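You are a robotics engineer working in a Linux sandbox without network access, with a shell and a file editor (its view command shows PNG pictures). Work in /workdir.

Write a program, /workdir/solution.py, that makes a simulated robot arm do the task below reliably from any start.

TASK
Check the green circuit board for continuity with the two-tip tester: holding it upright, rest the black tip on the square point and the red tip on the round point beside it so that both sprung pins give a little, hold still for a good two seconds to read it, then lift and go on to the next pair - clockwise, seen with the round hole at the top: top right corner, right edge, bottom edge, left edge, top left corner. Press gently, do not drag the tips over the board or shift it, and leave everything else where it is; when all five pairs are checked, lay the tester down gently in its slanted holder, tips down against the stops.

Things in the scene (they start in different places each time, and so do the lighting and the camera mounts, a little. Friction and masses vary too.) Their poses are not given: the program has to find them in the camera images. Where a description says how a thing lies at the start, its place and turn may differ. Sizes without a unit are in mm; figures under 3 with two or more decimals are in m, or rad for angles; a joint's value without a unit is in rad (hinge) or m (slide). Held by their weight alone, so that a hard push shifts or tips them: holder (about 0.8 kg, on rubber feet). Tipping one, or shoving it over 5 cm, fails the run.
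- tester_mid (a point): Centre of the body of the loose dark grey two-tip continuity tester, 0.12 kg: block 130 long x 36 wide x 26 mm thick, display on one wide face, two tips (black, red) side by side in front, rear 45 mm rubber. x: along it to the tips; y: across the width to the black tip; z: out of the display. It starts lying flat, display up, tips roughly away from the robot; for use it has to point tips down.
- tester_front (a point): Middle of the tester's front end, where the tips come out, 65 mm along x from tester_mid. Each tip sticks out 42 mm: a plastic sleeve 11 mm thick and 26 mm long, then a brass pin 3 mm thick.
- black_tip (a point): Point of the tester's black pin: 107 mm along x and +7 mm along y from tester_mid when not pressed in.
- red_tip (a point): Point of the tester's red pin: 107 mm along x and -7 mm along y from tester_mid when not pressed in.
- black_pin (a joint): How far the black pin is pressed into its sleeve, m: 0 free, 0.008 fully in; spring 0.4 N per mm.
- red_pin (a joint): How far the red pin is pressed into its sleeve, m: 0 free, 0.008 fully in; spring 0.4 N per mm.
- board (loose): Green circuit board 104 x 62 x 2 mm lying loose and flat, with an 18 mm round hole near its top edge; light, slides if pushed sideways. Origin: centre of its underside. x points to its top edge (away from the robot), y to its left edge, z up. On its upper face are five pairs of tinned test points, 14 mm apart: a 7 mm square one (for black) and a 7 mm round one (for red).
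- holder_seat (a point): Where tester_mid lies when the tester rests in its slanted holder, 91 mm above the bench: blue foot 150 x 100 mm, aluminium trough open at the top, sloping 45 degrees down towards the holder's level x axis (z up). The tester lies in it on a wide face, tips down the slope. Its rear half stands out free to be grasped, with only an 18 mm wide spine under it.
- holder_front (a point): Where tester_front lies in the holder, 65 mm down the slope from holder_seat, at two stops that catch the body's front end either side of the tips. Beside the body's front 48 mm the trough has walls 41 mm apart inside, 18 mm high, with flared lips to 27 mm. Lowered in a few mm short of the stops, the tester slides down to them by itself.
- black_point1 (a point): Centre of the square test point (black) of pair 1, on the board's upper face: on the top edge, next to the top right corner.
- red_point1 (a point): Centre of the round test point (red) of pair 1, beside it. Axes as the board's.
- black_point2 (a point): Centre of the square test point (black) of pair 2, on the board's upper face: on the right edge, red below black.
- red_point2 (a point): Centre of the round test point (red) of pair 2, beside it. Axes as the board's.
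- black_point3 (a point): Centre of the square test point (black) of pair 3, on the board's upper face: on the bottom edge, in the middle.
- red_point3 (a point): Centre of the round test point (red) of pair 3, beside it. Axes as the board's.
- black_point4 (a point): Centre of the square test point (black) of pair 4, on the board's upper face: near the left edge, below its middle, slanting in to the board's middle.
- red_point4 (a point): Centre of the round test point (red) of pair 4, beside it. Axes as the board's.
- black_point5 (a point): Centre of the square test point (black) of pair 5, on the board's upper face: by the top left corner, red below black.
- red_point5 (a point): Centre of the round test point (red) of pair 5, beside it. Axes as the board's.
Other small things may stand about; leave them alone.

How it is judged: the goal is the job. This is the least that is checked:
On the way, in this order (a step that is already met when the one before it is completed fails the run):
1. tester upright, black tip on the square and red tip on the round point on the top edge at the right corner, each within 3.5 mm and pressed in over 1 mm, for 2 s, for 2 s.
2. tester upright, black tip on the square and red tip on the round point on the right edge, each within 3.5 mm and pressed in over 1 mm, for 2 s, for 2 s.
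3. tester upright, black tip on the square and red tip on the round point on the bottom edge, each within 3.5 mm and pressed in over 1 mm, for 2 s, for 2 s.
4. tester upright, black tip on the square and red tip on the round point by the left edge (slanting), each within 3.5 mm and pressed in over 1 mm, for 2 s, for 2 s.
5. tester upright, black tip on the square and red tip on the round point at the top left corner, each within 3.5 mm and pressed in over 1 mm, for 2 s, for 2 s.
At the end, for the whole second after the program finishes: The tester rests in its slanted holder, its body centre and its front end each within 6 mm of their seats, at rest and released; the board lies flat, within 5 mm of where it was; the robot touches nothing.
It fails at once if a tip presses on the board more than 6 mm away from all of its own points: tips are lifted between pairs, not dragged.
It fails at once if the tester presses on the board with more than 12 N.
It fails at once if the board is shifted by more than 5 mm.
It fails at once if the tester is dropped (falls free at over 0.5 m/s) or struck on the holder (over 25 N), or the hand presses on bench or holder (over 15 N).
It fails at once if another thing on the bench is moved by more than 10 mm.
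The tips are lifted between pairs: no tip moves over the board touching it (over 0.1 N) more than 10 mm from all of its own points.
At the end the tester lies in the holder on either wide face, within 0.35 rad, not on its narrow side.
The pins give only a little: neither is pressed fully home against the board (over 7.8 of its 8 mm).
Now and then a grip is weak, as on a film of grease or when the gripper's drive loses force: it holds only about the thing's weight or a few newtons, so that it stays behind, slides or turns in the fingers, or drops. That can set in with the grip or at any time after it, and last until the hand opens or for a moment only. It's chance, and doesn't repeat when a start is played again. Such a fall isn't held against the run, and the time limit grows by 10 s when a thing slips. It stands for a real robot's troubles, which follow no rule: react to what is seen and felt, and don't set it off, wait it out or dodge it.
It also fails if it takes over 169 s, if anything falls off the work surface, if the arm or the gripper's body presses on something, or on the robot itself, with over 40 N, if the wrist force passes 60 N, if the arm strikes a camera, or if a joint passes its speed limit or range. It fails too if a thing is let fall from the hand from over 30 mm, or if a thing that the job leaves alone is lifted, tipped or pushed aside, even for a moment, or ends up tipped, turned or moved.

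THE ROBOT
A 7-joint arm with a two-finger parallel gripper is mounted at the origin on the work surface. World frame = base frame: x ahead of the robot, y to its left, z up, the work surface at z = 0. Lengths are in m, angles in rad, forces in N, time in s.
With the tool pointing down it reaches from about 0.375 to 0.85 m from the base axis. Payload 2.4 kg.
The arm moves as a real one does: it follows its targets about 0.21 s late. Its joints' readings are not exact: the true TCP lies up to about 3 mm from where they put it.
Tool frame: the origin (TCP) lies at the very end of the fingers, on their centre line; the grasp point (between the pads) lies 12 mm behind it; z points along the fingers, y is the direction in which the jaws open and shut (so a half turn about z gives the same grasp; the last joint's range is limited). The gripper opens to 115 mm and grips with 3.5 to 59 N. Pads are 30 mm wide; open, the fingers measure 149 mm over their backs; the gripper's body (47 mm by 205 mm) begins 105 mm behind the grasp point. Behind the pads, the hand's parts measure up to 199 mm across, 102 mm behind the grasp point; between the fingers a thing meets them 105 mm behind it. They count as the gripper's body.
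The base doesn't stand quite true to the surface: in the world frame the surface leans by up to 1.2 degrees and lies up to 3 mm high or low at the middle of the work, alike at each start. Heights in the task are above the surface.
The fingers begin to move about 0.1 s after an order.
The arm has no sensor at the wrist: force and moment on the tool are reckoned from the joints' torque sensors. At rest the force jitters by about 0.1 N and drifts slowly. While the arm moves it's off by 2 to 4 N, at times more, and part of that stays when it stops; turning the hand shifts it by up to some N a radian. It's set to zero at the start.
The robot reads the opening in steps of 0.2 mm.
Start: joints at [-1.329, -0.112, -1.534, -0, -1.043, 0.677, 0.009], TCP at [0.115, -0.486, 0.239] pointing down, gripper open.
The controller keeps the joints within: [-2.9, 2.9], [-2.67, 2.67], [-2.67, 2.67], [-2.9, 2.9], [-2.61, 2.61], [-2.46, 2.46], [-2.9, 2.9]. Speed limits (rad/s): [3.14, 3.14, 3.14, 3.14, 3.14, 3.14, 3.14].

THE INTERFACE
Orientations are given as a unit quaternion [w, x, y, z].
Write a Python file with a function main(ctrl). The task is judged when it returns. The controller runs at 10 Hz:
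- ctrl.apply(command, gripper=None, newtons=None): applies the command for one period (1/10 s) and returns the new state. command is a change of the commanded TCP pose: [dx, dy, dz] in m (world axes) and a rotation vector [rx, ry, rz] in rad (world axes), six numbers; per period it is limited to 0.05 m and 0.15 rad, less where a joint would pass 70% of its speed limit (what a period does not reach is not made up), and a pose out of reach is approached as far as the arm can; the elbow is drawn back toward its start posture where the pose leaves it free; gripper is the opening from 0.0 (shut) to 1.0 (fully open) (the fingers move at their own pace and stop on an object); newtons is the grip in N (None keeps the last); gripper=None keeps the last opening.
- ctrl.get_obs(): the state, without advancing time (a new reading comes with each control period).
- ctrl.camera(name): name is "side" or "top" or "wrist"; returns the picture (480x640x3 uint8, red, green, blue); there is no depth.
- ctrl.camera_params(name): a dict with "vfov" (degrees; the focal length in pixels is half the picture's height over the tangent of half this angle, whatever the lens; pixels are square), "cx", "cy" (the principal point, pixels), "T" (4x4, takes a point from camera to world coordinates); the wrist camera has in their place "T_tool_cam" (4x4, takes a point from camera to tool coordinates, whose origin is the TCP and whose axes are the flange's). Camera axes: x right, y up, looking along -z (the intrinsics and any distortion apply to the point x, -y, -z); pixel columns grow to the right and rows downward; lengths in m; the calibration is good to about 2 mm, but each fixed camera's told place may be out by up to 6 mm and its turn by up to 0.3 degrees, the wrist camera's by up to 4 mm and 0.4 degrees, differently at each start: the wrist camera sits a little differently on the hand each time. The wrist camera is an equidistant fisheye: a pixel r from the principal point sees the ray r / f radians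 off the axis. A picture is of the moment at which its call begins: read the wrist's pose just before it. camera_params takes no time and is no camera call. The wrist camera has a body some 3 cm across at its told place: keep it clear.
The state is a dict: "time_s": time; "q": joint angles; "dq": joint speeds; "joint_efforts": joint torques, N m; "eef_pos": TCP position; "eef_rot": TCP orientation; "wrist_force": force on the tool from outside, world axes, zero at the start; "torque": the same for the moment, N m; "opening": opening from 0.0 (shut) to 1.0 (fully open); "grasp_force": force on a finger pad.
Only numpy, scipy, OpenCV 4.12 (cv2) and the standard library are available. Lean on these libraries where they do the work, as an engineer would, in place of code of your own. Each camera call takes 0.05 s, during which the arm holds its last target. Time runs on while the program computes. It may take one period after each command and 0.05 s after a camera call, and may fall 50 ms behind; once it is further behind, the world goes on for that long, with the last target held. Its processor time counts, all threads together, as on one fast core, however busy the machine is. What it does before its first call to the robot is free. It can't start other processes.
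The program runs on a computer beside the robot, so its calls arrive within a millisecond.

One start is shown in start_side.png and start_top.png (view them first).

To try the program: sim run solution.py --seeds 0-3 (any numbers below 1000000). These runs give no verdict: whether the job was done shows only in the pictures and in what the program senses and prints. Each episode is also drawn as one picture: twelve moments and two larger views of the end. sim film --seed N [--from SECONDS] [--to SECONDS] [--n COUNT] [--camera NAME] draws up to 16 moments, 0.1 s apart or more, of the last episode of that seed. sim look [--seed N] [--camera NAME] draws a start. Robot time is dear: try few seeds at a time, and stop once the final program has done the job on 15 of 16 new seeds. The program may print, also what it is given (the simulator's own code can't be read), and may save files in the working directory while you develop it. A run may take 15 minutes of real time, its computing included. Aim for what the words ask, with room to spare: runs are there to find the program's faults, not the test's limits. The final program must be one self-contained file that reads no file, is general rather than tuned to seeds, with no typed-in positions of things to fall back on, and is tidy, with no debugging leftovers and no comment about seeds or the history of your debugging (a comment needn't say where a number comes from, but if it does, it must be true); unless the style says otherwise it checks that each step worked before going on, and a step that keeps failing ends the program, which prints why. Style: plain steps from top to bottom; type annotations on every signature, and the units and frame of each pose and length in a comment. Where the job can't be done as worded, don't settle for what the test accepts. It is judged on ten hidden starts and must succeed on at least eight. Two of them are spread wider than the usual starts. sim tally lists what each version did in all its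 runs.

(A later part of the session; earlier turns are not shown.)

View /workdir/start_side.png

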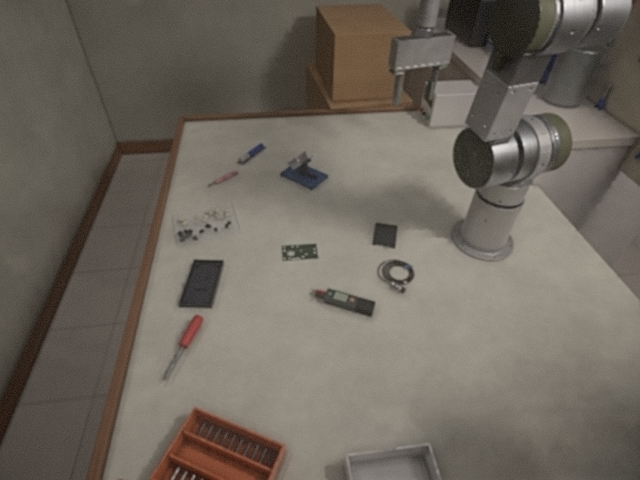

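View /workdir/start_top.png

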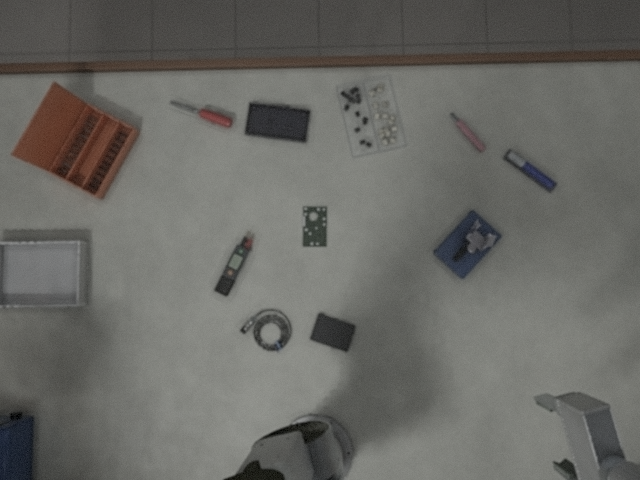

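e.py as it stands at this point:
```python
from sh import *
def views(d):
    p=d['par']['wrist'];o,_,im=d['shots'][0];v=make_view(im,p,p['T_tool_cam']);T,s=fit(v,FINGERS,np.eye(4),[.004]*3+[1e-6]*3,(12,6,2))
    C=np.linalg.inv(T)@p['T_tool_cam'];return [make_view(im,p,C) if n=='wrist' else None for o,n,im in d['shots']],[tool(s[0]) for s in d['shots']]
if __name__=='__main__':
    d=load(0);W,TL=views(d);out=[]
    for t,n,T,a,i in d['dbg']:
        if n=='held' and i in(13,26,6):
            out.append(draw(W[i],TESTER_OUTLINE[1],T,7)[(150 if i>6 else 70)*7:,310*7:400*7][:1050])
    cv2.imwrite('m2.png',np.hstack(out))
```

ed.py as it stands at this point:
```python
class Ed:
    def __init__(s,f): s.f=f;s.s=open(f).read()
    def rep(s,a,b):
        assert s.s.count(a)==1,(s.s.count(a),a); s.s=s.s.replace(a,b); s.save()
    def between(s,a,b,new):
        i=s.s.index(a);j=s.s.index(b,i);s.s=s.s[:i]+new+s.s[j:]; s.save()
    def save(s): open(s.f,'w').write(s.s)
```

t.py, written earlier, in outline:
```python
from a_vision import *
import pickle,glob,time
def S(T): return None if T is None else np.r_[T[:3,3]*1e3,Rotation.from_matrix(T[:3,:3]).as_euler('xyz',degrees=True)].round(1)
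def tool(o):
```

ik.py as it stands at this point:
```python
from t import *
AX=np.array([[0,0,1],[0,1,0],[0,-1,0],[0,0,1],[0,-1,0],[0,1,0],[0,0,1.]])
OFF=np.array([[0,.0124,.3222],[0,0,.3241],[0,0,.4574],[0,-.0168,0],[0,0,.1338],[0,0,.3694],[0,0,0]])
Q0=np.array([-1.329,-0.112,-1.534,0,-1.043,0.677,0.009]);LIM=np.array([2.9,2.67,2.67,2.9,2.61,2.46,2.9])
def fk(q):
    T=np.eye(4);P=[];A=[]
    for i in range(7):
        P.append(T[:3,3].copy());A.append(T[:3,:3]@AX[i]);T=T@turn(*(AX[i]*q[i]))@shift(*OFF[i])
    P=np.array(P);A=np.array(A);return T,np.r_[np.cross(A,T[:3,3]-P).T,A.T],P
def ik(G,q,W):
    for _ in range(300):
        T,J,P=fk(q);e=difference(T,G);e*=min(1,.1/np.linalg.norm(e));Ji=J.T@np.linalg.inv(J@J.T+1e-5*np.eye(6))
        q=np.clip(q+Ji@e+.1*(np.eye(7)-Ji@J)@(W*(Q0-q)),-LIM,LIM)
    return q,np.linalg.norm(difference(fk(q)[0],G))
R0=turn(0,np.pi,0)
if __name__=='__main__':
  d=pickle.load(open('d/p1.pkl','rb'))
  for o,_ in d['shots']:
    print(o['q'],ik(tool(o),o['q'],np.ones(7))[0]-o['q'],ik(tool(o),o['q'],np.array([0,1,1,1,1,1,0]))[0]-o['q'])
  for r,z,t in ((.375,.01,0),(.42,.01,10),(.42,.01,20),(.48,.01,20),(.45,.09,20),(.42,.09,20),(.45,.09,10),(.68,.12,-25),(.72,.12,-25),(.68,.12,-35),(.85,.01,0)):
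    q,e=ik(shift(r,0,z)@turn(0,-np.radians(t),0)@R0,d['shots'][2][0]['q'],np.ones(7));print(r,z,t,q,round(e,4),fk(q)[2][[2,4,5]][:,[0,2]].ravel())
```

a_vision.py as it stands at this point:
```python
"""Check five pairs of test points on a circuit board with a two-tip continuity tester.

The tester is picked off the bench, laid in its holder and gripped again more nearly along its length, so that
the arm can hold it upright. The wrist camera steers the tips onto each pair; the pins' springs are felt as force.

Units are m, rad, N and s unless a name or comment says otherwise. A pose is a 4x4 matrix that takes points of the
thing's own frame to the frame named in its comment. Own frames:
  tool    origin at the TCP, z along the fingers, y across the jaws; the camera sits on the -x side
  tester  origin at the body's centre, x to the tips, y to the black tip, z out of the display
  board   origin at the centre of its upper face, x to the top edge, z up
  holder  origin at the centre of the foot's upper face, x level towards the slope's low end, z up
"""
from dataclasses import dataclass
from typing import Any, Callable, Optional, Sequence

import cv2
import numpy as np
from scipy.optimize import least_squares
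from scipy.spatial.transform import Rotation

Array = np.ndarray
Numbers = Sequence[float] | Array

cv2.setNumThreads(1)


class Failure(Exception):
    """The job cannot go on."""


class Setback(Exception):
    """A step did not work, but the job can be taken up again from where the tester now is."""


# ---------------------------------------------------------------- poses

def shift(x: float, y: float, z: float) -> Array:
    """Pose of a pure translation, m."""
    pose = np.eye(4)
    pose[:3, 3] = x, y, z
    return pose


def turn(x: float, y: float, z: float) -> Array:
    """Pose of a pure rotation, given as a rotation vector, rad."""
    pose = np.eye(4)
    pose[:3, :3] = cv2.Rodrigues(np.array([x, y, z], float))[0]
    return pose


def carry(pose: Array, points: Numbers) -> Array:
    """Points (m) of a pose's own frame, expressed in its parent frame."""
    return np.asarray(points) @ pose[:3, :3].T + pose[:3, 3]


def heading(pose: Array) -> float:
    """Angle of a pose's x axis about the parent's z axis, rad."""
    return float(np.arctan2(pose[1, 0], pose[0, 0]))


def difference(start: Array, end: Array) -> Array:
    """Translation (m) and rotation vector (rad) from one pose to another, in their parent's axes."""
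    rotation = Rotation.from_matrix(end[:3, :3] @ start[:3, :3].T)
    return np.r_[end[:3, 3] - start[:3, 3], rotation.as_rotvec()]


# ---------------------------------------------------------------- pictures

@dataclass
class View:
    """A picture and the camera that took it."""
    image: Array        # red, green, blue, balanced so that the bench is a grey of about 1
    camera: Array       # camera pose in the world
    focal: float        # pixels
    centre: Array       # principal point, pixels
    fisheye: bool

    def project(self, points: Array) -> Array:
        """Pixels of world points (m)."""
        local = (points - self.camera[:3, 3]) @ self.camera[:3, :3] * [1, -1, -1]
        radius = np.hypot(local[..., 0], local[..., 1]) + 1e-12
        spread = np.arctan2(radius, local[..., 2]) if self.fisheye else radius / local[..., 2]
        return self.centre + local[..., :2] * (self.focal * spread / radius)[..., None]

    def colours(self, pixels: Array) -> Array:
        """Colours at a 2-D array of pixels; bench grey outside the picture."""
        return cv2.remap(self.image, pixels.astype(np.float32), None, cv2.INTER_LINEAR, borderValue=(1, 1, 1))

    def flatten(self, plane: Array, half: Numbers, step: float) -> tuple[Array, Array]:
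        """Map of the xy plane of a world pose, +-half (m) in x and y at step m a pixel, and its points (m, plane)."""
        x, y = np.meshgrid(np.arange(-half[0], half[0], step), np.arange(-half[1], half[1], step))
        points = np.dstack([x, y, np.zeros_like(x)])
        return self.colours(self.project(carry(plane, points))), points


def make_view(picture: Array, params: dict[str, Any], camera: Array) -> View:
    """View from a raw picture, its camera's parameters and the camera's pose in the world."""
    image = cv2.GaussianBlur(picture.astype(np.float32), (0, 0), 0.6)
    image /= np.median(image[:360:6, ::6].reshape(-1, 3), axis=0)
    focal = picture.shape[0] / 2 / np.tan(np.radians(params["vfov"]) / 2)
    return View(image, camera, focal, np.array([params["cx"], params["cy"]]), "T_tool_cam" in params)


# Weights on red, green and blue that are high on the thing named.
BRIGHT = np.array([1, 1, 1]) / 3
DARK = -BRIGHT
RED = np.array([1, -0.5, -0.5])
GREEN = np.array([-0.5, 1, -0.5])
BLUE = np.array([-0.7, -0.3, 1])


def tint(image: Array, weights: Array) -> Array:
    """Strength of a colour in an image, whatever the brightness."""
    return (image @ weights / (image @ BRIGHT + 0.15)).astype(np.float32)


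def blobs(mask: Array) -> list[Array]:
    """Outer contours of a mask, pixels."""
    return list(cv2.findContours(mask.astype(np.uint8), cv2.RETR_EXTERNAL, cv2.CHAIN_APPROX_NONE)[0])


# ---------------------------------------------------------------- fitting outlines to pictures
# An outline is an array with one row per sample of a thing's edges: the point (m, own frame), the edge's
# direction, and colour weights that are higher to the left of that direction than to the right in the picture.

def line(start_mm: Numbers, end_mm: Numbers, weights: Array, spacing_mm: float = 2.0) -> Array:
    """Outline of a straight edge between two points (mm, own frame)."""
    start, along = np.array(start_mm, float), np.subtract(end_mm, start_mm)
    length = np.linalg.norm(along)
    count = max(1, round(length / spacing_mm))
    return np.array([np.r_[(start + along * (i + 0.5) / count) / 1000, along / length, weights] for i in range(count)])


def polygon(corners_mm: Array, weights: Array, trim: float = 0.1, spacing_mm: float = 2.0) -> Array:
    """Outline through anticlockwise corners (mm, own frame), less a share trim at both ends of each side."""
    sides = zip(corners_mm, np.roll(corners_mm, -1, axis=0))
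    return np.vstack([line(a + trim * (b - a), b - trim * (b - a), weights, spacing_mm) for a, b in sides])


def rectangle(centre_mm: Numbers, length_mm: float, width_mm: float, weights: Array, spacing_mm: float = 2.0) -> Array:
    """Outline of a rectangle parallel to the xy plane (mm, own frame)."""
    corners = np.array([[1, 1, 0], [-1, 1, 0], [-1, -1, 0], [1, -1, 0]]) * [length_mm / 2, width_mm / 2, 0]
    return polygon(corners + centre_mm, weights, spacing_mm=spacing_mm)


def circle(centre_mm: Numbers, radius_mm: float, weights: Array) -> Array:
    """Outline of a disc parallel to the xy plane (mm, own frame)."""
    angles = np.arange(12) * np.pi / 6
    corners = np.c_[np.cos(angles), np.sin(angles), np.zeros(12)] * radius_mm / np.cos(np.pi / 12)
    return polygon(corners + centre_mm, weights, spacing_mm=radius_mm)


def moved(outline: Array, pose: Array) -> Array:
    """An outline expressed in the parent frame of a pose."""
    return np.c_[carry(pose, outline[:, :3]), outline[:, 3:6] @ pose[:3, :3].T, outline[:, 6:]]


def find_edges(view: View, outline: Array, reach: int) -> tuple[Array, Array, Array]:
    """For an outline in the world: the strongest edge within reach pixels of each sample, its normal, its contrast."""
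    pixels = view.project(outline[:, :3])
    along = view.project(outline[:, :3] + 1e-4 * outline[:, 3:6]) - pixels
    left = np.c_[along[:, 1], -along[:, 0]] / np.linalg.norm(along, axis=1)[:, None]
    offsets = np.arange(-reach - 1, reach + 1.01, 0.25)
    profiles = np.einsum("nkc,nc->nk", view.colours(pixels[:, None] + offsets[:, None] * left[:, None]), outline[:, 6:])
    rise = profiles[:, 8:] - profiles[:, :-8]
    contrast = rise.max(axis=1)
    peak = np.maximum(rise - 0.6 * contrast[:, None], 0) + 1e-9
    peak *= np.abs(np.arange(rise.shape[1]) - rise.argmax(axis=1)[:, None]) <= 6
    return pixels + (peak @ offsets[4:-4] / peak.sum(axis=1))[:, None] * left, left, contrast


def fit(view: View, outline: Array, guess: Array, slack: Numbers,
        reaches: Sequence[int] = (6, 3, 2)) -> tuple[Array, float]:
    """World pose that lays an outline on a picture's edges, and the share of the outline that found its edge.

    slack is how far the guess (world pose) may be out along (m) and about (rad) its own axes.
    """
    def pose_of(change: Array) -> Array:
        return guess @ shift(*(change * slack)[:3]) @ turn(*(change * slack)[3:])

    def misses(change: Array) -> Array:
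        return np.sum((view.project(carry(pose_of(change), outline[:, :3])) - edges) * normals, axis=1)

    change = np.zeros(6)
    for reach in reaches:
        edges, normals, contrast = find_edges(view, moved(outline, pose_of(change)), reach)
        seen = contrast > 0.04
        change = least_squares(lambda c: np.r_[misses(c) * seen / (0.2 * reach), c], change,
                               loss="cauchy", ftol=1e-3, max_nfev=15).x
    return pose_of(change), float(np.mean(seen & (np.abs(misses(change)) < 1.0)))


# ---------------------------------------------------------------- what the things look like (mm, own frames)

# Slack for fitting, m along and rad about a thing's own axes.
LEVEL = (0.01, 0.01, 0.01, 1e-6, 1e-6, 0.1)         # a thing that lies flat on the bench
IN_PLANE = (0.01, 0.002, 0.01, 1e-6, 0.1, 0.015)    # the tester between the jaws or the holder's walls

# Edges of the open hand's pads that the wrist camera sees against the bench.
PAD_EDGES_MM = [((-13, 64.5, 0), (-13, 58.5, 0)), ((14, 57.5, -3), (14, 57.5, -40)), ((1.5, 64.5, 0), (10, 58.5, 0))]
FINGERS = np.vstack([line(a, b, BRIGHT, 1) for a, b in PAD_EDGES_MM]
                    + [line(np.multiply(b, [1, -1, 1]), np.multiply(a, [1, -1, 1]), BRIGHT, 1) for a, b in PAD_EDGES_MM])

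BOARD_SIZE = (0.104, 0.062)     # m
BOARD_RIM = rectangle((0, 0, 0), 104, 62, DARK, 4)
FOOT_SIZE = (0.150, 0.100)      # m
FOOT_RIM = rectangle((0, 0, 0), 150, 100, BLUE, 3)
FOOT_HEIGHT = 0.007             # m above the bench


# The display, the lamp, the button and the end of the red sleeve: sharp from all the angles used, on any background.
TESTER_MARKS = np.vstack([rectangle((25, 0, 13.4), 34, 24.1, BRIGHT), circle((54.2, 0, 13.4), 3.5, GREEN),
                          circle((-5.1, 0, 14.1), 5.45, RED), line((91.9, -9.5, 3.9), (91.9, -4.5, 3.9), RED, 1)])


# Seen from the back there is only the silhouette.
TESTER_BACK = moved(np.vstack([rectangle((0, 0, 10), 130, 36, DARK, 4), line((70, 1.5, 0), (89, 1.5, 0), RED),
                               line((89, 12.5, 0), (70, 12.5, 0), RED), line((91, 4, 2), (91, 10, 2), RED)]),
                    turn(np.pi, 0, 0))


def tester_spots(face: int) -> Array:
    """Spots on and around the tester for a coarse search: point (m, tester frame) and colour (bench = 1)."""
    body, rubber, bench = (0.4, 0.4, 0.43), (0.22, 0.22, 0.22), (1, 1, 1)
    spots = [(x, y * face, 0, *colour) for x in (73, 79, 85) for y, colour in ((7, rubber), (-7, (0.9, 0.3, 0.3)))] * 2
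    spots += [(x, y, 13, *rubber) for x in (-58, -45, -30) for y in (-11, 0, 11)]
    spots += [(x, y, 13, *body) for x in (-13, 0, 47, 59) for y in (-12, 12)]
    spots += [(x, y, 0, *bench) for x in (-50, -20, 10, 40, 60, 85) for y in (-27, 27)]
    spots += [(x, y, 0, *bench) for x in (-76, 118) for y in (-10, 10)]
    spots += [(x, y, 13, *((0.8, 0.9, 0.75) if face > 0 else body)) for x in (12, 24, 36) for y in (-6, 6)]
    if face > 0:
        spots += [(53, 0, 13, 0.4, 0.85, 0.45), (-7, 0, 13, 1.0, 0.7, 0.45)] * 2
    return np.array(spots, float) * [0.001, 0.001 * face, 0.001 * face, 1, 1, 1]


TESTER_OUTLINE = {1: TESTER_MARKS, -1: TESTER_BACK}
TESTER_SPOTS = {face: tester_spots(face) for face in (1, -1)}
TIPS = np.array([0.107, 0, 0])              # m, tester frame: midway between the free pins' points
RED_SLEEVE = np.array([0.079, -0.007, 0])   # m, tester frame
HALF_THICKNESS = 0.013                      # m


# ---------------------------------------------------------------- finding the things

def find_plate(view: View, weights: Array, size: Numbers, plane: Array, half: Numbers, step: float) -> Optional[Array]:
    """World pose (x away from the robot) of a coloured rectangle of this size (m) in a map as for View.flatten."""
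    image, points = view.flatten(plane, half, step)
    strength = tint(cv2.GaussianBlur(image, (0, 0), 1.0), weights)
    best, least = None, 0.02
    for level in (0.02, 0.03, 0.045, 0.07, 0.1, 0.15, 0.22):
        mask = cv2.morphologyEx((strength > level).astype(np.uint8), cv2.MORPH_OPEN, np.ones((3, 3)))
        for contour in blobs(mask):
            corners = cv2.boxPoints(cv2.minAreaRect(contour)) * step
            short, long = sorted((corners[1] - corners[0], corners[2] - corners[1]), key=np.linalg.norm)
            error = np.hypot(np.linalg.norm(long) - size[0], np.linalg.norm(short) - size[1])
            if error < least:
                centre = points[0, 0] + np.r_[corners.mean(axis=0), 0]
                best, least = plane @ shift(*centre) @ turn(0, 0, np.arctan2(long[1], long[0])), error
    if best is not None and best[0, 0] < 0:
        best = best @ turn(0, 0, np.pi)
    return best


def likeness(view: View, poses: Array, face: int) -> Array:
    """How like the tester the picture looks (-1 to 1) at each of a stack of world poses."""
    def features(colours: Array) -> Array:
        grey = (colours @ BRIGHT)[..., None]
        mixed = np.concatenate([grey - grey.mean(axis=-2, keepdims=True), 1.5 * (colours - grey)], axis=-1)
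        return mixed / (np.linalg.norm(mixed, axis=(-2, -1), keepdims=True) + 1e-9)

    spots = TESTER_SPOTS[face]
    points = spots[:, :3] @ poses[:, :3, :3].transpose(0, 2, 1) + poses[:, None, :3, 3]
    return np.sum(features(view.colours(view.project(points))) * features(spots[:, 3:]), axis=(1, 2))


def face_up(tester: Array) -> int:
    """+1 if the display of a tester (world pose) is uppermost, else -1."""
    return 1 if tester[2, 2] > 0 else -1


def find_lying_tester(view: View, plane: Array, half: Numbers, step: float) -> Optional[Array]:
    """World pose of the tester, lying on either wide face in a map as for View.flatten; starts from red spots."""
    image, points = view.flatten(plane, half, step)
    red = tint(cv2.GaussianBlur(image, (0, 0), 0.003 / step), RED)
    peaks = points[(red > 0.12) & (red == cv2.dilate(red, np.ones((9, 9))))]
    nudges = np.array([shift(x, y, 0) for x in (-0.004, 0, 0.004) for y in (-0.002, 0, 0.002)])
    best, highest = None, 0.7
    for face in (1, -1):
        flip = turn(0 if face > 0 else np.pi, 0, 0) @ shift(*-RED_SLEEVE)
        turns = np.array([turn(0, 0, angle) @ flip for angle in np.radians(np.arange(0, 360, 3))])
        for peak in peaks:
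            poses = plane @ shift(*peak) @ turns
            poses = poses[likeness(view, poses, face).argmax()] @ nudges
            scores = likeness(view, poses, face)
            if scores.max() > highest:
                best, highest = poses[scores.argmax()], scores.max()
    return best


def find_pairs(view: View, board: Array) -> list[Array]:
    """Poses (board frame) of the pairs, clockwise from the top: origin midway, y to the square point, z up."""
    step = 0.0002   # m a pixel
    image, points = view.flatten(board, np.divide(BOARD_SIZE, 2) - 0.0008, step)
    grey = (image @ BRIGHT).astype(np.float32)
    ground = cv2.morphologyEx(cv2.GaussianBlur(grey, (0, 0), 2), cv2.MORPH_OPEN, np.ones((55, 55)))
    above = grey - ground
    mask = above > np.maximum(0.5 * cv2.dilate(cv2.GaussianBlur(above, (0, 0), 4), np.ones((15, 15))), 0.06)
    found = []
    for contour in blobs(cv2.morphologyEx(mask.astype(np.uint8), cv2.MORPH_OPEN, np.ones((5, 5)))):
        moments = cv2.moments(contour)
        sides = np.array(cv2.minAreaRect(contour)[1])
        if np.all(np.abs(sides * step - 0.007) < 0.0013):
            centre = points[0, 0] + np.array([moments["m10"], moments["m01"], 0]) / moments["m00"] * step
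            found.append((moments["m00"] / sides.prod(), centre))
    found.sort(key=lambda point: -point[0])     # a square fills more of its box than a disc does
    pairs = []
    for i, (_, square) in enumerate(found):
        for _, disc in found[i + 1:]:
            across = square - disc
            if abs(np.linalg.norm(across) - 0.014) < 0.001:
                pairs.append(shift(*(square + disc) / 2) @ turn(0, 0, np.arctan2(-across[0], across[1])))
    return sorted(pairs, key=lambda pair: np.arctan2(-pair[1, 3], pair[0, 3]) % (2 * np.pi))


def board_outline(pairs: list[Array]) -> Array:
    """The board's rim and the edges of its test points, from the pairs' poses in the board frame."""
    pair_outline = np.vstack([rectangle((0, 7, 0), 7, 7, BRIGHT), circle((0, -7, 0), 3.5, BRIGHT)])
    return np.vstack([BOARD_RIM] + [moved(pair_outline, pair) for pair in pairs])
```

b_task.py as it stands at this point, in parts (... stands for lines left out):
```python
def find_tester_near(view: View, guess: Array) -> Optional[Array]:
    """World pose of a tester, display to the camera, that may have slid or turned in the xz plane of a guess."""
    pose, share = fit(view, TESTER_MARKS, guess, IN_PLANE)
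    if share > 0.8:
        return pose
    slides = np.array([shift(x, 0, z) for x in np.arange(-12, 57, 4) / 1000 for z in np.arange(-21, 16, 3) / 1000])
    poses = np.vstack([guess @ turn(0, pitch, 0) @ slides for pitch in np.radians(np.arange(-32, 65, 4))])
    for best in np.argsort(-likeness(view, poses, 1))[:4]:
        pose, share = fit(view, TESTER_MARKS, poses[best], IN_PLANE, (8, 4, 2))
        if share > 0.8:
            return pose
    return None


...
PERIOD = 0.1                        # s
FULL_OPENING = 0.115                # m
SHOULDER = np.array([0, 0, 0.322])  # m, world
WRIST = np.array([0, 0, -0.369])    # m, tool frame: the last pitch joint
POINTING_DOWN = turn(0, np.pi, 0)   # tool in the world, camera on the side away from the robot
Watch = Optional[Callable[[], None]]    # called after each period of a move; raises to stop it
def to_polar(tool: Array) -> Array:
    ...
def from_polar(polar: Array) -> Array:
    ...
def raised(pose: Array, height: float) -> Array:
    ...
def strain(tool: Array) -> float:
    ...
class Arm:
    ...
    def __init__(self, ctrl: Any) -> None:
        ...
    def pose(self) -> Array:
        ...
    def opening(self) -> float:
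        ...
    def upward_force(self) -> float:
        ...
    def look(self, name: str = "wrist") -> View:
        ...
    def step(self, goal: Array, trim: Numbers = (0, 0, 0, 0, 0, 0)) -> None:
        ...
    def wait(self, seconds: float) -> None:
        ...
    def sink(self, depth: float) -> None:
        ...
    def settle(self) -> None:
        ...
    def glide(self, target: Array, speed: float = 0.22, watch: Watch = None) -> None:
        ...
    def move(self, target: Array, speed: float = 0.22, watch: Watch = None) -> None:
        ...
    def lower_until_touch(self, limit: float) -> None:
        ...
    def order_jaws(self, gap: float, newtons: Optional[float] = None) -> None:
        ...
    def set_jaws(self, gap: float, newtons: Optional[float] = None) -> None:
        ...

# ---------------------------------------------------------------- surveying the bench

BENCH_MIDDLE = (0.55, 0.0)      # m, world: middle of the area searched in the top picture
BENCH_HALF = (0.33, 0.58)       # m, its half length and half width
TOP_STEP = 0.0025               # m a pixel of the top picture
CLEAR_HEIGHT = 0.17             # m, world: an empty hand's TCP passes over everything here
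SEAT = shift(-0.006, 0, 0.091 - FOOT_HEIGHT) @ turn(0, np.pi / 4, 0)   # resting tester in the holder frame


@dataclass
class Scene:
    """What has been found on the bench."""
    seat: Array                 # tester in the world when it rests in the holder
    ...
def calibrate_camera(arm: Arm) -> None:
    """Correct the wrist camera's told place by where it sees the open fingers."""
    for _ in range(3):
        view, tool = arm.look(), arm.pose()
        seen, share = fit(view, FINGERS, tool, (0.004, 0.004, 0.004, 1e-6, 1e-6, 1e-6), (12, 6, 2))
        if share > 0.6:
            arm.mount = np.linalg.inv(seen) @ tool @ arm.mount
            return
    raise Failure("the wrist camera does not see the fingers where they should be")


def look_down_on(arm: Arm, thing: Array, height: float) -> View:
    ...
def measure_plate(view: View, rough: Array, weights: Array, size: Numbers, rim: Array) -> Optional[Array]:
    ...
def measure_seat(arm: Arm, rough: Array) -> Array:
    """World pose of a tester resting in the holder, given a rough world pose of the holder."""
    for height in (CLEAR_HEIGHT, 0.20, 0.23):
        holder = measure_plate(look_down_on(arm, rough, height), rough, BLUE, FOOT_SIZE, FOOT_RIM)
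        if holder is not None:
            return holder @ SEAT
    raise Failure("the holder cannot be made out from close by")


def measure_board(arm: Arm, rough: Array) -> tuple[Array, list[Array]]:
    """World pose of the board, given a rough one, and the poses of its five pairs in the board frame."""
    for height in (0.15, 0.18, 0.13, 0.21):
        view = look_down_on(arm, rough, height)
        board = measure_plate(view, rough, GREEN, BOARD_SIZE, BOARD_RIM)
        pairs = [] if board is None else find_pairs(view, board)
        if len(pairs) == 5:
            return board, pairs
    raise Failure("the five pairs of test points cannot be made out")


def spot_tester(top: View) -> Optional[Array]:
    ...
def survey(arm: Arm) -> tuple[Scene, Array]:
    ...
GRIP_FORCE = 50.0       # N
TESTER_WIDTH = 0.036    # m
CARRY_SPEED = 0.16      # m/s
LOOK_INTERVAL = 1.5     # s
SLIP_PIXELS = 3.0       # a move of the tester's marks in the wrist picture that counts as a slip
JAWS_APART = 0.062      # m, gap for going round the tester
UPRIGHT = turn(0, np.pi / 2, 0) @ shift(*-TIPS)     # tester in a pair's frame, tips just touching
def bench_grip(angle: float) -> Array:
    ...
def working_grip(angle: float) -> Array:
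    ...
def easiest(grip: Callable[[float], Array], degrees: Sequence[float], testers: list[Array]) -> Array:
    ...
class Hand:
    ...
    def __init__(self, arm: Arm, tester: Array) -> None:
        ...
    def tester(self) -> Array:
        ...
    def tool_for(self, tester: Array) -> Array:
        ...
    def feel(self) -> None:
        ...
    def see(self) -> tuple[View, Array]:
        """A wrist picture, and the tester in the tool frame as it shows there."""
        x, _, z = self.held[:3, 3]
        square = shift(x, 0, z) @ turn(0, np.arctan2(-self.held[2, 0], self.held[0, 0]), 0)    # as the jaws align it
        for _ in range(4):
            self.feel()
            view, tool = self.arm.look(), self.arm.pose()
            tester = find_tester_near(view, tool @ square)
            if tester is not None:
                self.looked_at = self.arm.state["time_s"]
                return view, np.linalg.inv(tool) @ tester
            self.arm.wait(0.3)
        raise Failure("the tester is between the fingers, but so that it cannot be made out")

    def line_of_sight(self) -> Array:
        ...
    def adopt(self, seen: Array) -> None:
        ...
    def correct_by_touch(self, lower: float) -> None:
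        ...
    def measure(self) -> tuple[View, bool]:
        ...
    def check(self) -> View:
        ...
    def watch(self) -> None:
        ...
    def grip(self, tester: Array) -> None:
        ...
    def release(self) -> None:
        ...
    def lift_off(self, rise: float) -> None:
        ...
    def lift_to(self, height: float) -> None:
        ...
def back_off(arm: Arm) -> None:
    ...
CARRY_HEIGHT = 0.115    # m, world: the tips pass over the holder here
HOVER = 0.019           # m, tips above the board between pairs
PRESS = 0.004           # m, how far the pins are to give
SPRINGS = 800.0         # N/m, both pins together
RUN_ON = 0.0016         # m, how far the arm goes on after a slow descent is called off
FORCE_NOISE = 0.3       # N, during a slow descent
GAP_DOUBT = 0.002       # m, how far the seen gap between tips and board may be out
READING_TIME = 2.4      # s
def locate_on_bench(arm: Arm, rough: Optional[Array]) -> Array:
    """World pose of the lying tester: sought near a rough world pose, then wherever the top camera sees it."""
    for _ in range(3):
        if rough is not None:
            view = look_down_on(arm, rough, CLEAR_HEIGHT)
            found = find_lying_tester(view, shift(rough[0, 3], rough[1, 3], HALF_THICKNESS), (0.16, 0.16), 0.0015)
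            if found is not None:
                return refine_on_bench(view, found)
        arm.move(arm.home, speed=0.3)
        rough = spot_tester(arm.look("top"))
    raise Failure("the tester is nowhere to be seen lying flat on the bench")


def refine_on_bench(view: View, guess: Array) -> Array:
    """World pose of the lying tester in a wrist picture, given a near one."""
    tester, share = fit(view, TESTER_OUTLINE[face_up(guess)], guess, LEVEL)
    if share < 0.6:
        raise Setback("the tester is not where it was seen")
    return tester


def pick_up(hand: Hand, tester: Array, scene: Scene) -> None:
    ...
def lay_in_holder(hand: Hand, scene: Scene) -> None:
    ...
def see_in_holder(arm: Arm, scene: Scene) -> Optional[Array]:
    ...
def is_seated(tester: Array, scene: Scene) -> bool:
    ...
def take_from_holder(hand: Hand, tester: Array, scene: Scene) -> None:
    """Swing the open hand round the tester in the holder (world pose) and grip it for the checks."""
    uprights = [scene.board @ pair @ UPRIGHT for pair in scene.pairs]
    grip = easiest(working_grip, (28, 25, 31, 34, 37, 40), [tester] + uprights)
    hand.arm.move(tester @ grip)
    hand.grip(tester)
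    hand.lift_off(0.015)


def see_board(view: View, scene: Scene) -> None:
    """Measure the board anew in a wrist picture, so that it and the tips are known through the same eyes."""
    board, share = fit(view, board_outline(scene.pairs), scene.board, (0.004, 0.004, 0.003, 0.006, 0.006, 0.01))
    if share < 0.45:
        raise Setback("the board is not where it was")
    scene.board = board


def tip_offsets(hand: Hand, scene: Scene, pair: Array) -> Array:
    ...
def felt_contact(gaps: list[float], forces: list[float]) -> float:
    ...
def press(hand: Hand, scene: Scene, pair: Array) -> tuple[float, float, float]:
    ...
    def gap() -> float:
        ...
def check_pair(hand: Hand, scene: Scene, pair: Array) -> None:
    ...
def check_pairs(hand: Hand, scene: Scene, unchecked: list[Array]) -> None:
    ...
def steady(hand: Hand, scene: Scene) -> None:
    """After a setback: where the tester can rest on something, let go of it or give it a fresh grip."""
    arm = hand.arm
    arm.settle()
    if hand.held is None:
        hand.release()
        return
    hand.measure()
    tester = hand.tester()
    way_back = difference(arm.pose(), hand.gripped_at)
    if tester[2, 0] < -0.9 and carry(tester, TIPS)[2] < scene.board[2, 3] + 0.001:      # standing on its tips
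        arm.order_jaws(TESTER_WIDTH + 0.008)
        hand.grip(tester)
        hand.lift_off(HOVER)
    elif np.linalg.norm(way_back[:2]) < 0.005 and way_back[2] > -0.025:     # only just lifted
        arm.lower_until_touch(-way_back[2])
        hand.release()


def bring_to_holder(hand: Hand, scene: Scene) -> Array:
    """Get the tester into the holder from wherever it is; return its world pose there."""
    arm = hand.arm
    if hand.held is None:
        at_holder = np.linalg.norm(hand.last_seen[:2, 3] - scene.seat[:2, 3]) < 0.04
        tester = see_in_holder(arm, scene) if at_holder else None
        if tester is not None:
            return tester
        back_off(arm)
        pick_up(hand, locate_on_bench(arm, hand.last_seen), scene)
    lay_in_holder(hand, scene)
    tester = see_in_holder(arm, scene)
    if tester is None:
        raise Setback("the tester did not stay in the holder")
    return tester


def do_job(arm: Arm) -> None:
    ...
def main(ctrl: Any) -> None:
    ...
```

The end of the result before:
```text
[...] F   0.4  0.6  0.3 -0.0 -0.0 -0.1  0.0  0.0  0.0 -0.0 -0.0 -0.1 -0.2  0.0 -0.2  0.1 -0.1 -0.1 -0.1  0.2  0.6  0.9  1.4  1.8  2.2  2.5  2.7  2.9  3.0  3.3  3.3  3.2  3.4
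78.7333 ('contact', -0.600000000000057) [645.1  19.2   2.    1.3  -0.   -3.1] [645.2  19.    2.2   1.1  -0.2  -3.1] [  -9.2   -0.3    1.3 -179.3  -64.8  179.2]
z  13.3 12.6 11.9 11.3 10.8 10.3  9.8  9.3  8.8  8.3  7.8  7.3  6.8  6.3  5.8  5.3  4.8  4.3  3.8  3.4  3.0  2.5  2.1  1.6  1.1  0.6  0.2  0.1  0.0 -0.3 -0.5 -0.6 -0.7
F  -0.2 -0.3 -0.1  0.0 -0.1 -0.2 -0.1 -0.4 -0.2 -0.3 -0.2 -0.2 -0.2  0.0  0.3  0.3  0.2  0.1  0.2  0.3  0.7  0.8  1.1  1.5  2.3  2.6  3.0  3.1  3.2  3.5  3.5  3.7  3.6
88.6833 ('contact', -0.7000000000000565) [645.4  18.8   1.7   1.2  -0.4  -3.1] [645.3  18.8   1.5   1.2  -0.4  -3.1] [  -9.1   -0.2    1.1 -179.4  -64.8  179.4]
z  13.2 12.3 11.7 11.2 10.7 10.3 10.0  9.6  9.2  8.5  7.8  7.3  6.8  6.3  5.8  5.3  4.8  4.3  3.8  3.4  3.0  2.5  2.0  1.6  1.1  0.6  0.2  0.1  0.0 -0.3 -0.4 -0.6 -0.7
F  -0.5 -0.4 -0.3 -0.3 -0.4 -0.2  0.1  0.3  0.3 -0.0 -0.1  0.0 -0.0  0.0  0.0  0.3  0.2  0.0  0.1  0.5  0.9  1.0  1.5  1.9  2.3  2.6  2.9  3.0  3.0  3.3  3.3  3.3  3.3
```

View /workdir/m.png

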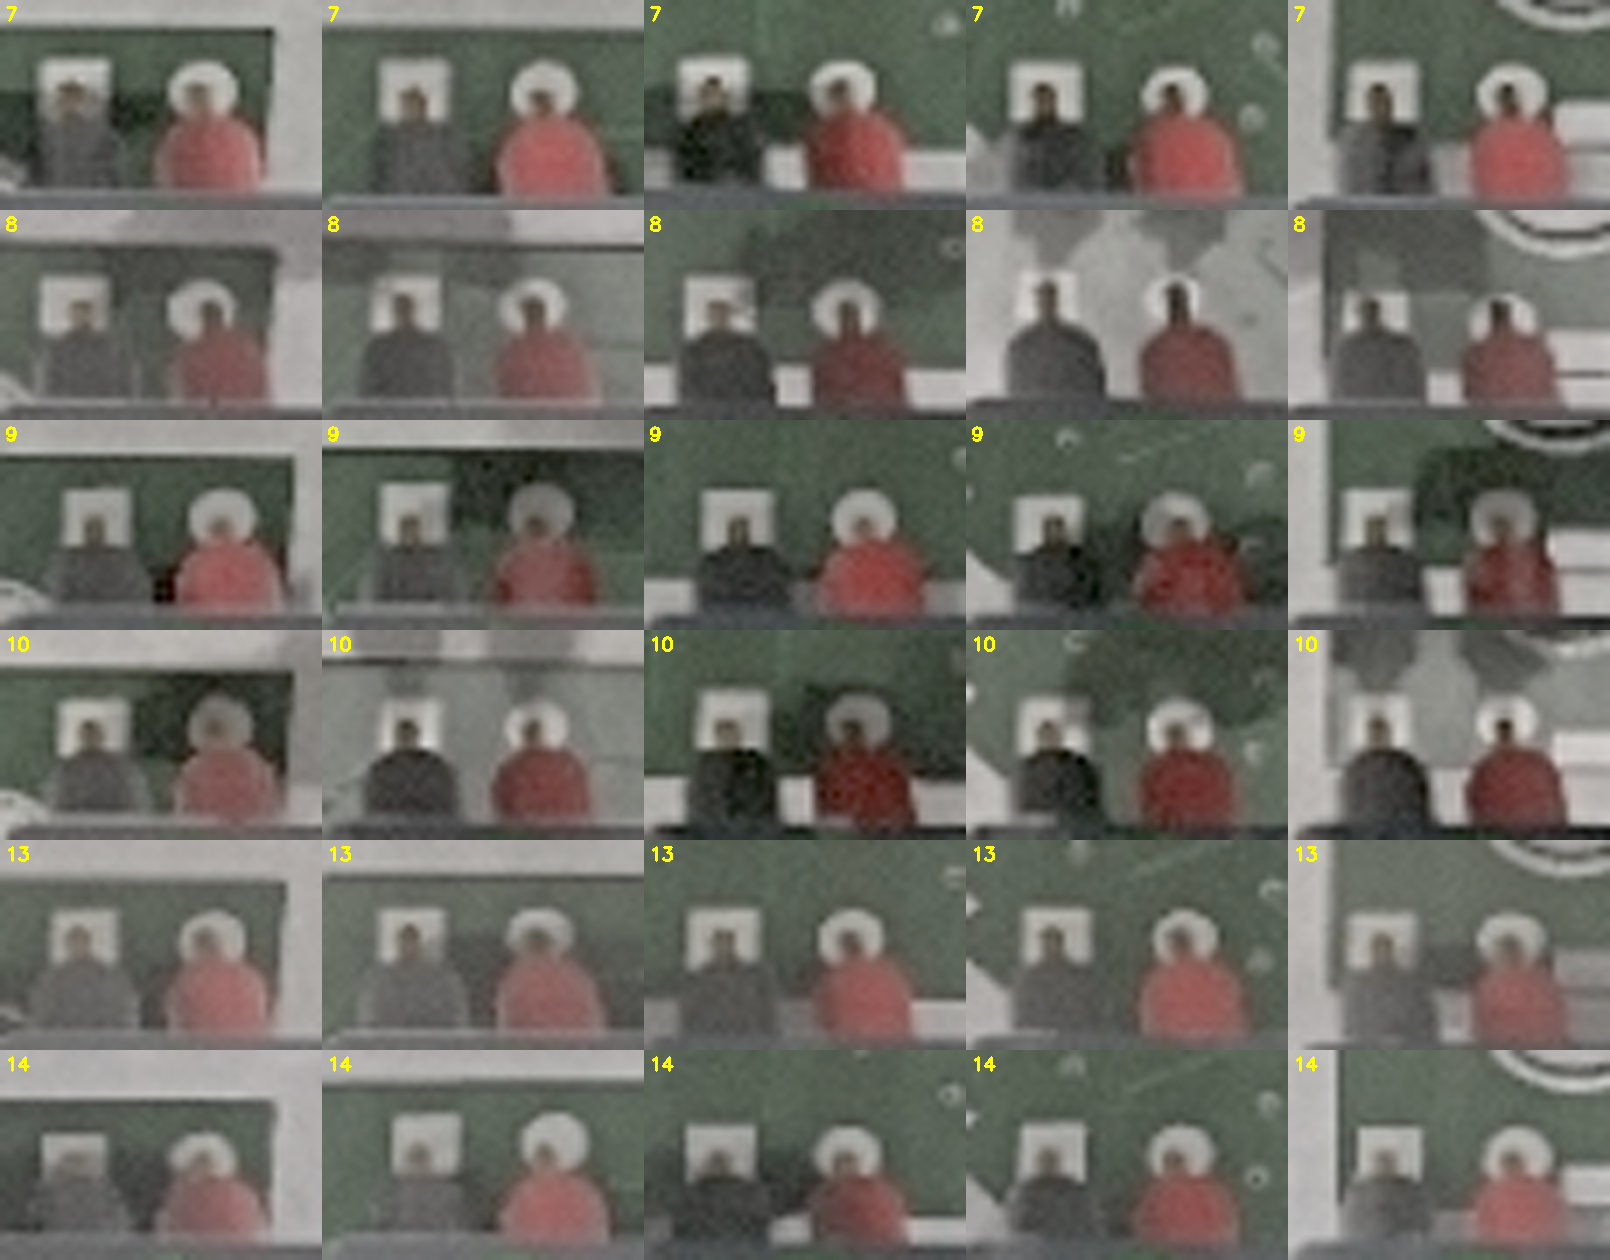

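```bash
cd /workdir; cat > e8.py <<'E'
from e import *
res={}
for k in (3,4,5,6,7,8,9,10,13,14):
  d=load(k);L=d['log'];W,TL=views(d)
  B0,pp=[(T,a[0]) for t,n,T,a,_ in d['dbg'] if n=='board' and a][0];pp=pp.reshape(5,3);B0=shift(*B0[:3,3])@turn(0,0,heading(B0))
  P=[shift(a/1e3,b/1e3,0)@turn(0,0,np.radians(c)) for a,b,c in pp];ol=board_outline(P)
  bs=[(t,i) for t,n,T,a,i in d['dbg'] if n=='board' and not a][-10:];H=[T for t,n,T,a,i in d['dbg'] if n=='held' and t<=bs[0][0]][-1];r={}
  for m in range(5):
    (t0,i0),(t1,i1)=bs[2*m:2*m+2];l=[x[0] for x in L if t0<x[0]['time_s']<t1][-18:-2]
    z=np.array([carry(tool(o)@H,TIPS)[2] for o in l]);F=np.array([o['wrist_force'][2] for o in l])
    cs=np.arange(-.01,.015,.0001);c=cs[np.argmin([np.var(F-800*np.maximum(c-z,0)) for c in cs])]
    for name,sl,B in(('frozen',(.004,.004,1e-7,1e-6,1e-6,.01),B0),('level',(.004,.004,.003,1e-6,1e-6,.01),B0),('lean',(.004,.004,.003,1e-6,1e-6,.01),shift(*B0[:3,3])@turn(.015,0,heading(B0))),('tilt',(.004,.004,.003,.006,.006,.01),B0)):
        G_,s=fit(W[i0],ol,np.linalg.inv(TL[i0])@B,sl);r.setdefault(name,[]).append((c-(TL[i0]@G_@P[m])[2,3])*1e3)
        if name=='level': res.setdefault('share',[]).append([s]*5)
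  for n in r: res.setdefault(n,[]).append(r[n])
  print(k,np.round(r['level'],1))
for n in res:
  a=np.array(res[n]);b=a-a.mean(1,keepdims=True);print(n,b.std().round(2),np.abs(b).max().round(1),b.mean(0).round(1),a.min())
E
python3 e8.py
```

```text
3 [-0.8  0.3  1.4  0.6  0.7]
4 [4.3 4.3 3.5 4.2 3.9]
5 [1.6 2.4 3.3 2.4 3.9]
6 [1.1 0.6 1.1 0.9 0.9]
7 [-1.2 -0.2 -0.1 -0.4 -0.4]
8 [-0.1 -0.5  0.6  0.8 -2. ]
9 [-0.8  0.   1.   0.7  1. ]
10 [-0.7 -0.7  0.1 -1.3  0.1]
13 [-2.  -0.8 -0.8 -0.9 -1.2]
14 [-3.  -0.4 -0.6 -1.1 -1.1]
share 0.0 0.0 [0. 0. 0. 0. 0.] 0.6182795698924731
frozen 0.49 1.4 [-0.3 -0.4  0.1  0.4  0.2] -1.1205739374773998
level 0.65 1.8 [-0.6  0.   0.5  0.1  0.1] -3.0288095389957523
lean 0.58 2.0 [-0.3  0.4  0.1 -0.1 -0.2] -2.296644415545957
tilt 0.56 1.6 [-0.3  0.5  0.3 -0.2 -0.3] -2.191776198798842
```

```bash
cd /workdir; python3 - <<'E'
from ed import Ed
e=Ed('a_vision.py')
e.between("# Seen from the back","TIPS = ",'''# Spots on and around the tester for a coarse search: x, y, z (mm), then red, green, blue (bench = 1).
TESTER_SPOTS = np.array(
    [(x, 7, 0, 0.22, 0.22, 0.22) for x in (73, 79, 85)] * 2                             # black sleeve
    + [(x, -7, 0, 0.9, 0.3, 0.3) for x in (73, 79, 85)] * 2                             # red sleeve
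    + [(x, y, 13, 0.22, 0.22, 0.22) for x in (-58, -45, -30) for y in (-11, 0, 11)]     # rubber
    + [(x, y, 13, 0.4, 0.4, 0.43) for x in (-13, 0, 47, 59) for y in (-12, 12)]         # body
    + [(x, y, 13, 0.8, 0.9, 0.75) for x in (13, 25, 37) for y in (-6, 6)]               # display
    + [(54, 0, 13, 0.4, 0.85, 0.45), (-5, 0, 13, 1.0, 0.7, 0.45)] * 2                   # lamp and button
    + [(x, y, 0, 1, 1, 1) for x in (-50, -20, 10, 40, 60, 85) for y in (-27, 27)]       # bench beside it
    + [(x, y, 0, 1, 1, 1) for x in (-76, 118) for y in (-10, 10)])                      # bench at its ends

''')
e.rep("RED, 1)])\n\n\n","RED, 1)])\n\n")
e.rep("FOOT_HEIGHT = 0.007             # m above the bench\n\n\n","FOOT_HEIGHT = 0.007             # m, of the foot's rim above the bench\n\n")
e.rep("poses: Array, face: int)","poses: Array)")
e.rep("""    spots = TESTER_SPOTS[face]
    points = spots[:, :3] @ poses""","""    points = TESTER_SPOTS[:, :3] / 1000 @ poses""")
e.rep("features(spots[:, 3:])","features(TESTER_SPOTS[:, 3:])")
e.between("def face_up","def find_lying","")
e.rep("World pose of the tester, lying on either wide face in a map as for View.flatten; starts from red spots.","World pose of the tester, lying display up in a map as for View.flatten; the search starts from red spots.")
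e.between("    best, highest = None, 0.7","def find_pairs",'''    turns = np.array([turn(0, 0, angle) @ shift(*-RED_SLEEVE) for angle in np.radians(np.arange(0, 360, 3))])
    best, highest = None, 0.65
    for peak in peaks:
        poses = plane @ shift(*peak) @ turns
        poses = poses[likeness(view, poses).argmax()] @ nudges
        scores = likeness(view, poses)
        if scores.max() > highest:
            best, highest = poses[scores.argmax()], scores.max()
    return best


''')
e.between("def heading","def difference","")
e.rep("""# Slack for fitting, m along and rad about a thing's own axes.
""","""# Slack for fitting, m along and rad about a thing's own axes.
SLIDING = (0.004, 0.004, 0.004, 1e-6, 1e-6, 1e-6)   # the fingers, as seen by a camera that is a little out of place
SAME_HEIGHT = (0.004, 0.004, 1e-6, 1e-6, 1e-6, 0.01)    # the board, once its height is known
""")
e=Ed('b_task.py')
e.rep("likeness(view, poses, 1)","likeness(view, poses)")
e.rep("(0.004, 0.004, 0.004, 1e-6, 1e-6, 1e-6), (12, 6, 2))","SLIDING, (12, 6, 2))")
e.rep("(0.004, 0.004, 0.003, 0.006, 0.006, 0.01))","SAME_HEIGHT)")
e.rep("TESTER_OUTLINE[face_up(guess)]","TESTER_MARKS")
e.rep("""    if share < 0.6:
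        raise Setback("the tester is not where it was seen")""","""    if share < 0.7:
        raise Setback("the tester does not lie flat and display up where it was seen")""")
e.rep("lying flat on the bench\")","lying display up on the bench\")")
e.rep("""raise Failure("the tester is between""","""raise Setback("the tester is between""")
e.rep("""    for height in (CLEAR_HEIGHT, 0.20, 0.23):
        holder = measure_plate(look_down_on(arm, rough, height), rough, BLUE, FOOT_SIZE, FOOT_RIM)
""","""    for x, y in VIEWPOINTS:
        view = look_down_on(arm, rough @ shift(0.5 * x, 0.5 * y, 0), CLEAR_HEIGHT)
        holder = measure_plate(view, rough, BLUE, FOOT_SIZE, FOOT_RIM)
""")
e.rep("""    for height in (0.15, 0.18, 0.13, 0.21):
        view = look_down_on(arm, rough, height)
""","""    for x, y in VIEWPOINTS:
        view = look_down_on(arm, rough @ shift(x, y, 0), 0.15)
""")
e.rep("SEAT = shift(","VIEWPOINTS = ((0, 0), (-0.07, 0), (0, 0.07), (0, -0.07))    # m off a thing's centre, tried in turn against glare\nSEAT = shift(")
e.rep("""    uprights = [scene.board @ pair @ UPRIGHT for pair in scene.pairs]
    grip = easiest(working_grip, (28, 25, 31, 34, 37, 40), [tester] + uprights)""","""    uprights = [raised(scene.board @ pair @ UPRIGHT, 0.05) for pair in scene.pairs]
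    grip = easiest(working_grip, (28, 25, 31, 22, 34, 19, 37, 16), [tester] + uprights)""")
e.between("    hand.measure()\n    tester = hand.tester()","def bring_to_holder",'''    upright = hand.tester()[2, 0] < -0.9
    way_back = difference(arm.pose(), hand.gripped_at)
    if not upright and np.linalg.norm(way_back[:2]) < 0.005 and way_back[2] > -0.025:   # only just lifted
        arm.lower_until_touch(-way_back[2])
        hand.release()
        return
    hand.measure()
    tester = hand.tester()
    if upright and carry(tester, TIPS)[2] < scene.board[2, 3] + 0.002:      # standing on its tips
        arm.order_jaws(TESTER_WIDTH + 0.008)
        hand.grip(tester)
        hand.lift_off(HOVER)


''')
E
cat >> t.py <<'E'
def heading(T): return float(np.arctan2(T[1,0],T[0,0]))
E
cat a_vision.py b_task.py > solution.py; python3 -m pyflakes solution.py 2>&1 | head; awk 'length>120{print FILENAME": "FNR}' solution.py
mkdir -p looks; time (for s in $(seq 100 135); do f=$(sim look --seed $s --camera top | sed 's/picture: //'); cp $f looks/$s.png; done)
cat > e9.py <<'E'
from solution import *
import solution as M,glob,pickle
from t import S
p=pickle.load(open('d/start0.pkl','rb'))['top'][1]
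for f in sorted(glob.glob('looks/*')):
    v=make_view(cv2.imread(f)[...,::-1],p,p['T'])
    r=[find_plate(v,BLUE,FOOT_SIZE,shift(*BENCH_MIDDLE,.007),BENCH_HALF,TOP_STEP),find_plate(v,GREEN,BOARD_SIZE,shift(*BENCH_MIDDLE,.002),BENCH_HALF,TOP_STEP),spot_tester(v)]
    print(f,*[None if T is None else S(T)[[0,1,5]].round() for T in r],None if r[2] is None else likeness(v,r[2][None]).round(2))
E
python3 e9.py
```

```bash
cd /workdir; cat > e10.py <<'E'
from ik import ik,fk
from solution import *
np.set_printoptions(precision=2,suppress=True,linewidth=200)
rng=np.random.default_rng(0);U=rng.uniform
P=[shift(a/1e3,b/1e3,0)@turn(0,0,np.radians(c)) for a,b,c in np.reshape([45,-16,0,13,-24,-90,-44,0,0,-13,17,-45,39,24,-90],(5,3))]
W=np.array([0,1,1,1,1,1,0]);Q=[];bad=0
for n in range(60):
    s=rng.choice([-1,1]);seat=shift(U(.39,.62),s*U(.15,.43),.007)@turn(0,0,U(-.7,.7))@SEAT;B=shift(U(.43,.70),U(-.15,.15),.002)@turn(0,0,U(-.85,.85));T=shift(U(.38,.62),-s*U(.15,.43),.013)@turn(0,0,U(-1,1))
    g1=easiest(bench_grip,(75,70,80,65,85,90,60),[T,seat]);g2=easiest(working_grip,(28,25,31,22,34,19,37,16),[seat]+[raised(B@p@UPRIGHT,.05) for p in P])
    q=np.array([0,.03,-1.56,0,-.94,.59,0]);qs=[];es=[]
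    for G in [T@g1,raised(seat@g1,.09),seat@g1,seat@g2,raised(B@P[0]@UPRIGHT@g2,.115)]+[B@p@UPRIGHT@g2 for p in P]:
        q,e=ik(G,q,W);qs.append(q);es.append(e)
    qs=np.array(qs);Q.append(qs)
    if max(es)>.002 or qs[:,2].min()<-2.3: print(n,'err',np.array(es)*1e3,'q3',qs[:,2].min().round(2),qs[:,2].argmin(),B[:2,3],seat[:2,3],T[:2,3],np.degrees(np.arcsin(-g2[2,2])).round())
Q=np.vstack(Q);print(Q.min(0),Q.max(0))
E
python3 e10.py
```

```text
solution.py: 199
looks/100.png [524. 369.  14.] [606.   8. -31.] [ 574. -192.   27.] [0.88]
looks/101.png [ 638. -194.   23.] [528.  -8.  23.] [569. 155. -27.] [0.89]
looks/102.png [ 619. -242.  -20.] [510. 141.  22.] [484. 318. -12.] [0.91]
looks/103.png [562. 228.   0.] [ 467. -122.   18.] [ 480. -193.   21.] [0.89]
looks/104.png [592. 265.   4.] [464. 150.  -7.] [ 473. -179.    3.] [0.87]
looks/105.png [ 596. -283.   26.] [519.   2. -18.] [557. 282.  18.] [0.87]
looks/106.png [441. 145. -45.] [ 463. -101.  -14.] [ 550. -301.   -3.] [0.88]
looks/107.png [ 616. -195.   15.] [660.  21.   0.] [442. 420.  27.] [0.91]
looks/108.png [ 539. -222.   10.] [640. -29.   0.] [466. 337.  39.] [0.89]
looks/109.png [588. 239.  -2.] [618.   4. -31.] [ 454. -290.    0.] [0.89]
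looks/110.png [597. 235. -10.] [576.  55.  14.] [ 556. -220.    9.] [0.87]
looks/111.png [593. 206. -19.] [487.  74.   2.] [ 538. -198.   48.] [0.9]
looks/112.png [561. 305.  10.] [579. -38. -58.] [ 596. -167.   12.] [0.89]
looks/113.png [ 460. -187.   13.] [495.  70.  28.] [410. 271.  -3.] [0.91]
looks/114.png [491. 326.  11.] [ 528. -131.   -4.] [ 480. -331.   -6.] [0.86]
looks/115.png [ 482. -215.  -31.] [669. -48.  11.] [473. 258.  15.] [0.89]
looks/116.png [ 471. -392.  -34.] [561. -30.  29.] [568. 202.   9.] [0.9]
looks/117.png [ 423. -243.  -29.] [ 646. -126.   -7.] [464. 284. -21.] [0.9]
looks/118.png [ 609. -368.   21.] [594.  66. -27.] [461. 315.  18.] [0.84]
looks/119.png [454. 426.  40.] [582. -94. -23.] [ 475. -395.   -9.] [0.9]
looks/120.png [501. 223.  -9.] [494.  67.  22.] [ 438. -352.    0.] [0.88]
looks/121.png [ 498. -170.   14.] [526.  32.  14.] [527. 151.  -6.] [0.89]
looks/122.png [543. 384.   4.] [592. -68.   0.] [ 477. -377.  -24.] [0.86]
looks/123.png [ 546. -324.  -38.] [ 485. -106.  -27.] [504. 385.   0.] [0.9]
looks/124.png [624. 246.  -2.] [472. -21.  13.] [ 496. -309.  -12.] [0.87]
looks/125.png [ 484. -365.  -23.] [566. -23. -40.] [425. 286.  42.] [0.85]
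looks/126.png [525. 256. -17.] [625. 141.  49.] [ 518. -247.   18.] [0.9]
looks/127.png [544. 214. -37.] [558. -77.  14.] [ 484. -295.   27.] [0.9]
looks/128.png [600. 225. -18.] [543. 112.  16.] [ 421. -293.  -15.] [0.88]
looks/129.png [ 516. -197.   37.] [480. -23.  41.] [519. 179.  -3.] [0.92]
looks/130.png [453. 256.  17.] [591. -52. -27.] [ 496. -202.   18.] [0.86]
looks/131.png [529. 182.   5.] [637.  77. -18.] [ 423. -268.   -9.] [0.88]
looks/132.png [542. 265.   0.] [468.   4.  19.] [ 484. -340.    0.] [0.88]
looks/133.png [ 500. -286.   18.] [472.  82.  35.] [464. 171.  21.] [0.85]
looks/134.png [552. 368. -18.] [496. -26.   0.] [ 465. -335.   -6.] [0.81]
looks/135.png [555. 374.  -1.] [607. -59.  23.] [ 504. -328.  -15.] [0.9]

real	3m41.518s
user	0m2.902s
sys	0m1.291s
```

```text
[-1.02 -0.56 -2.23 -0.52 -1.09  0.09 -2.04] [ 1.18  0.96 -0.41  0.58 -0.51  1.65  2.21]
```

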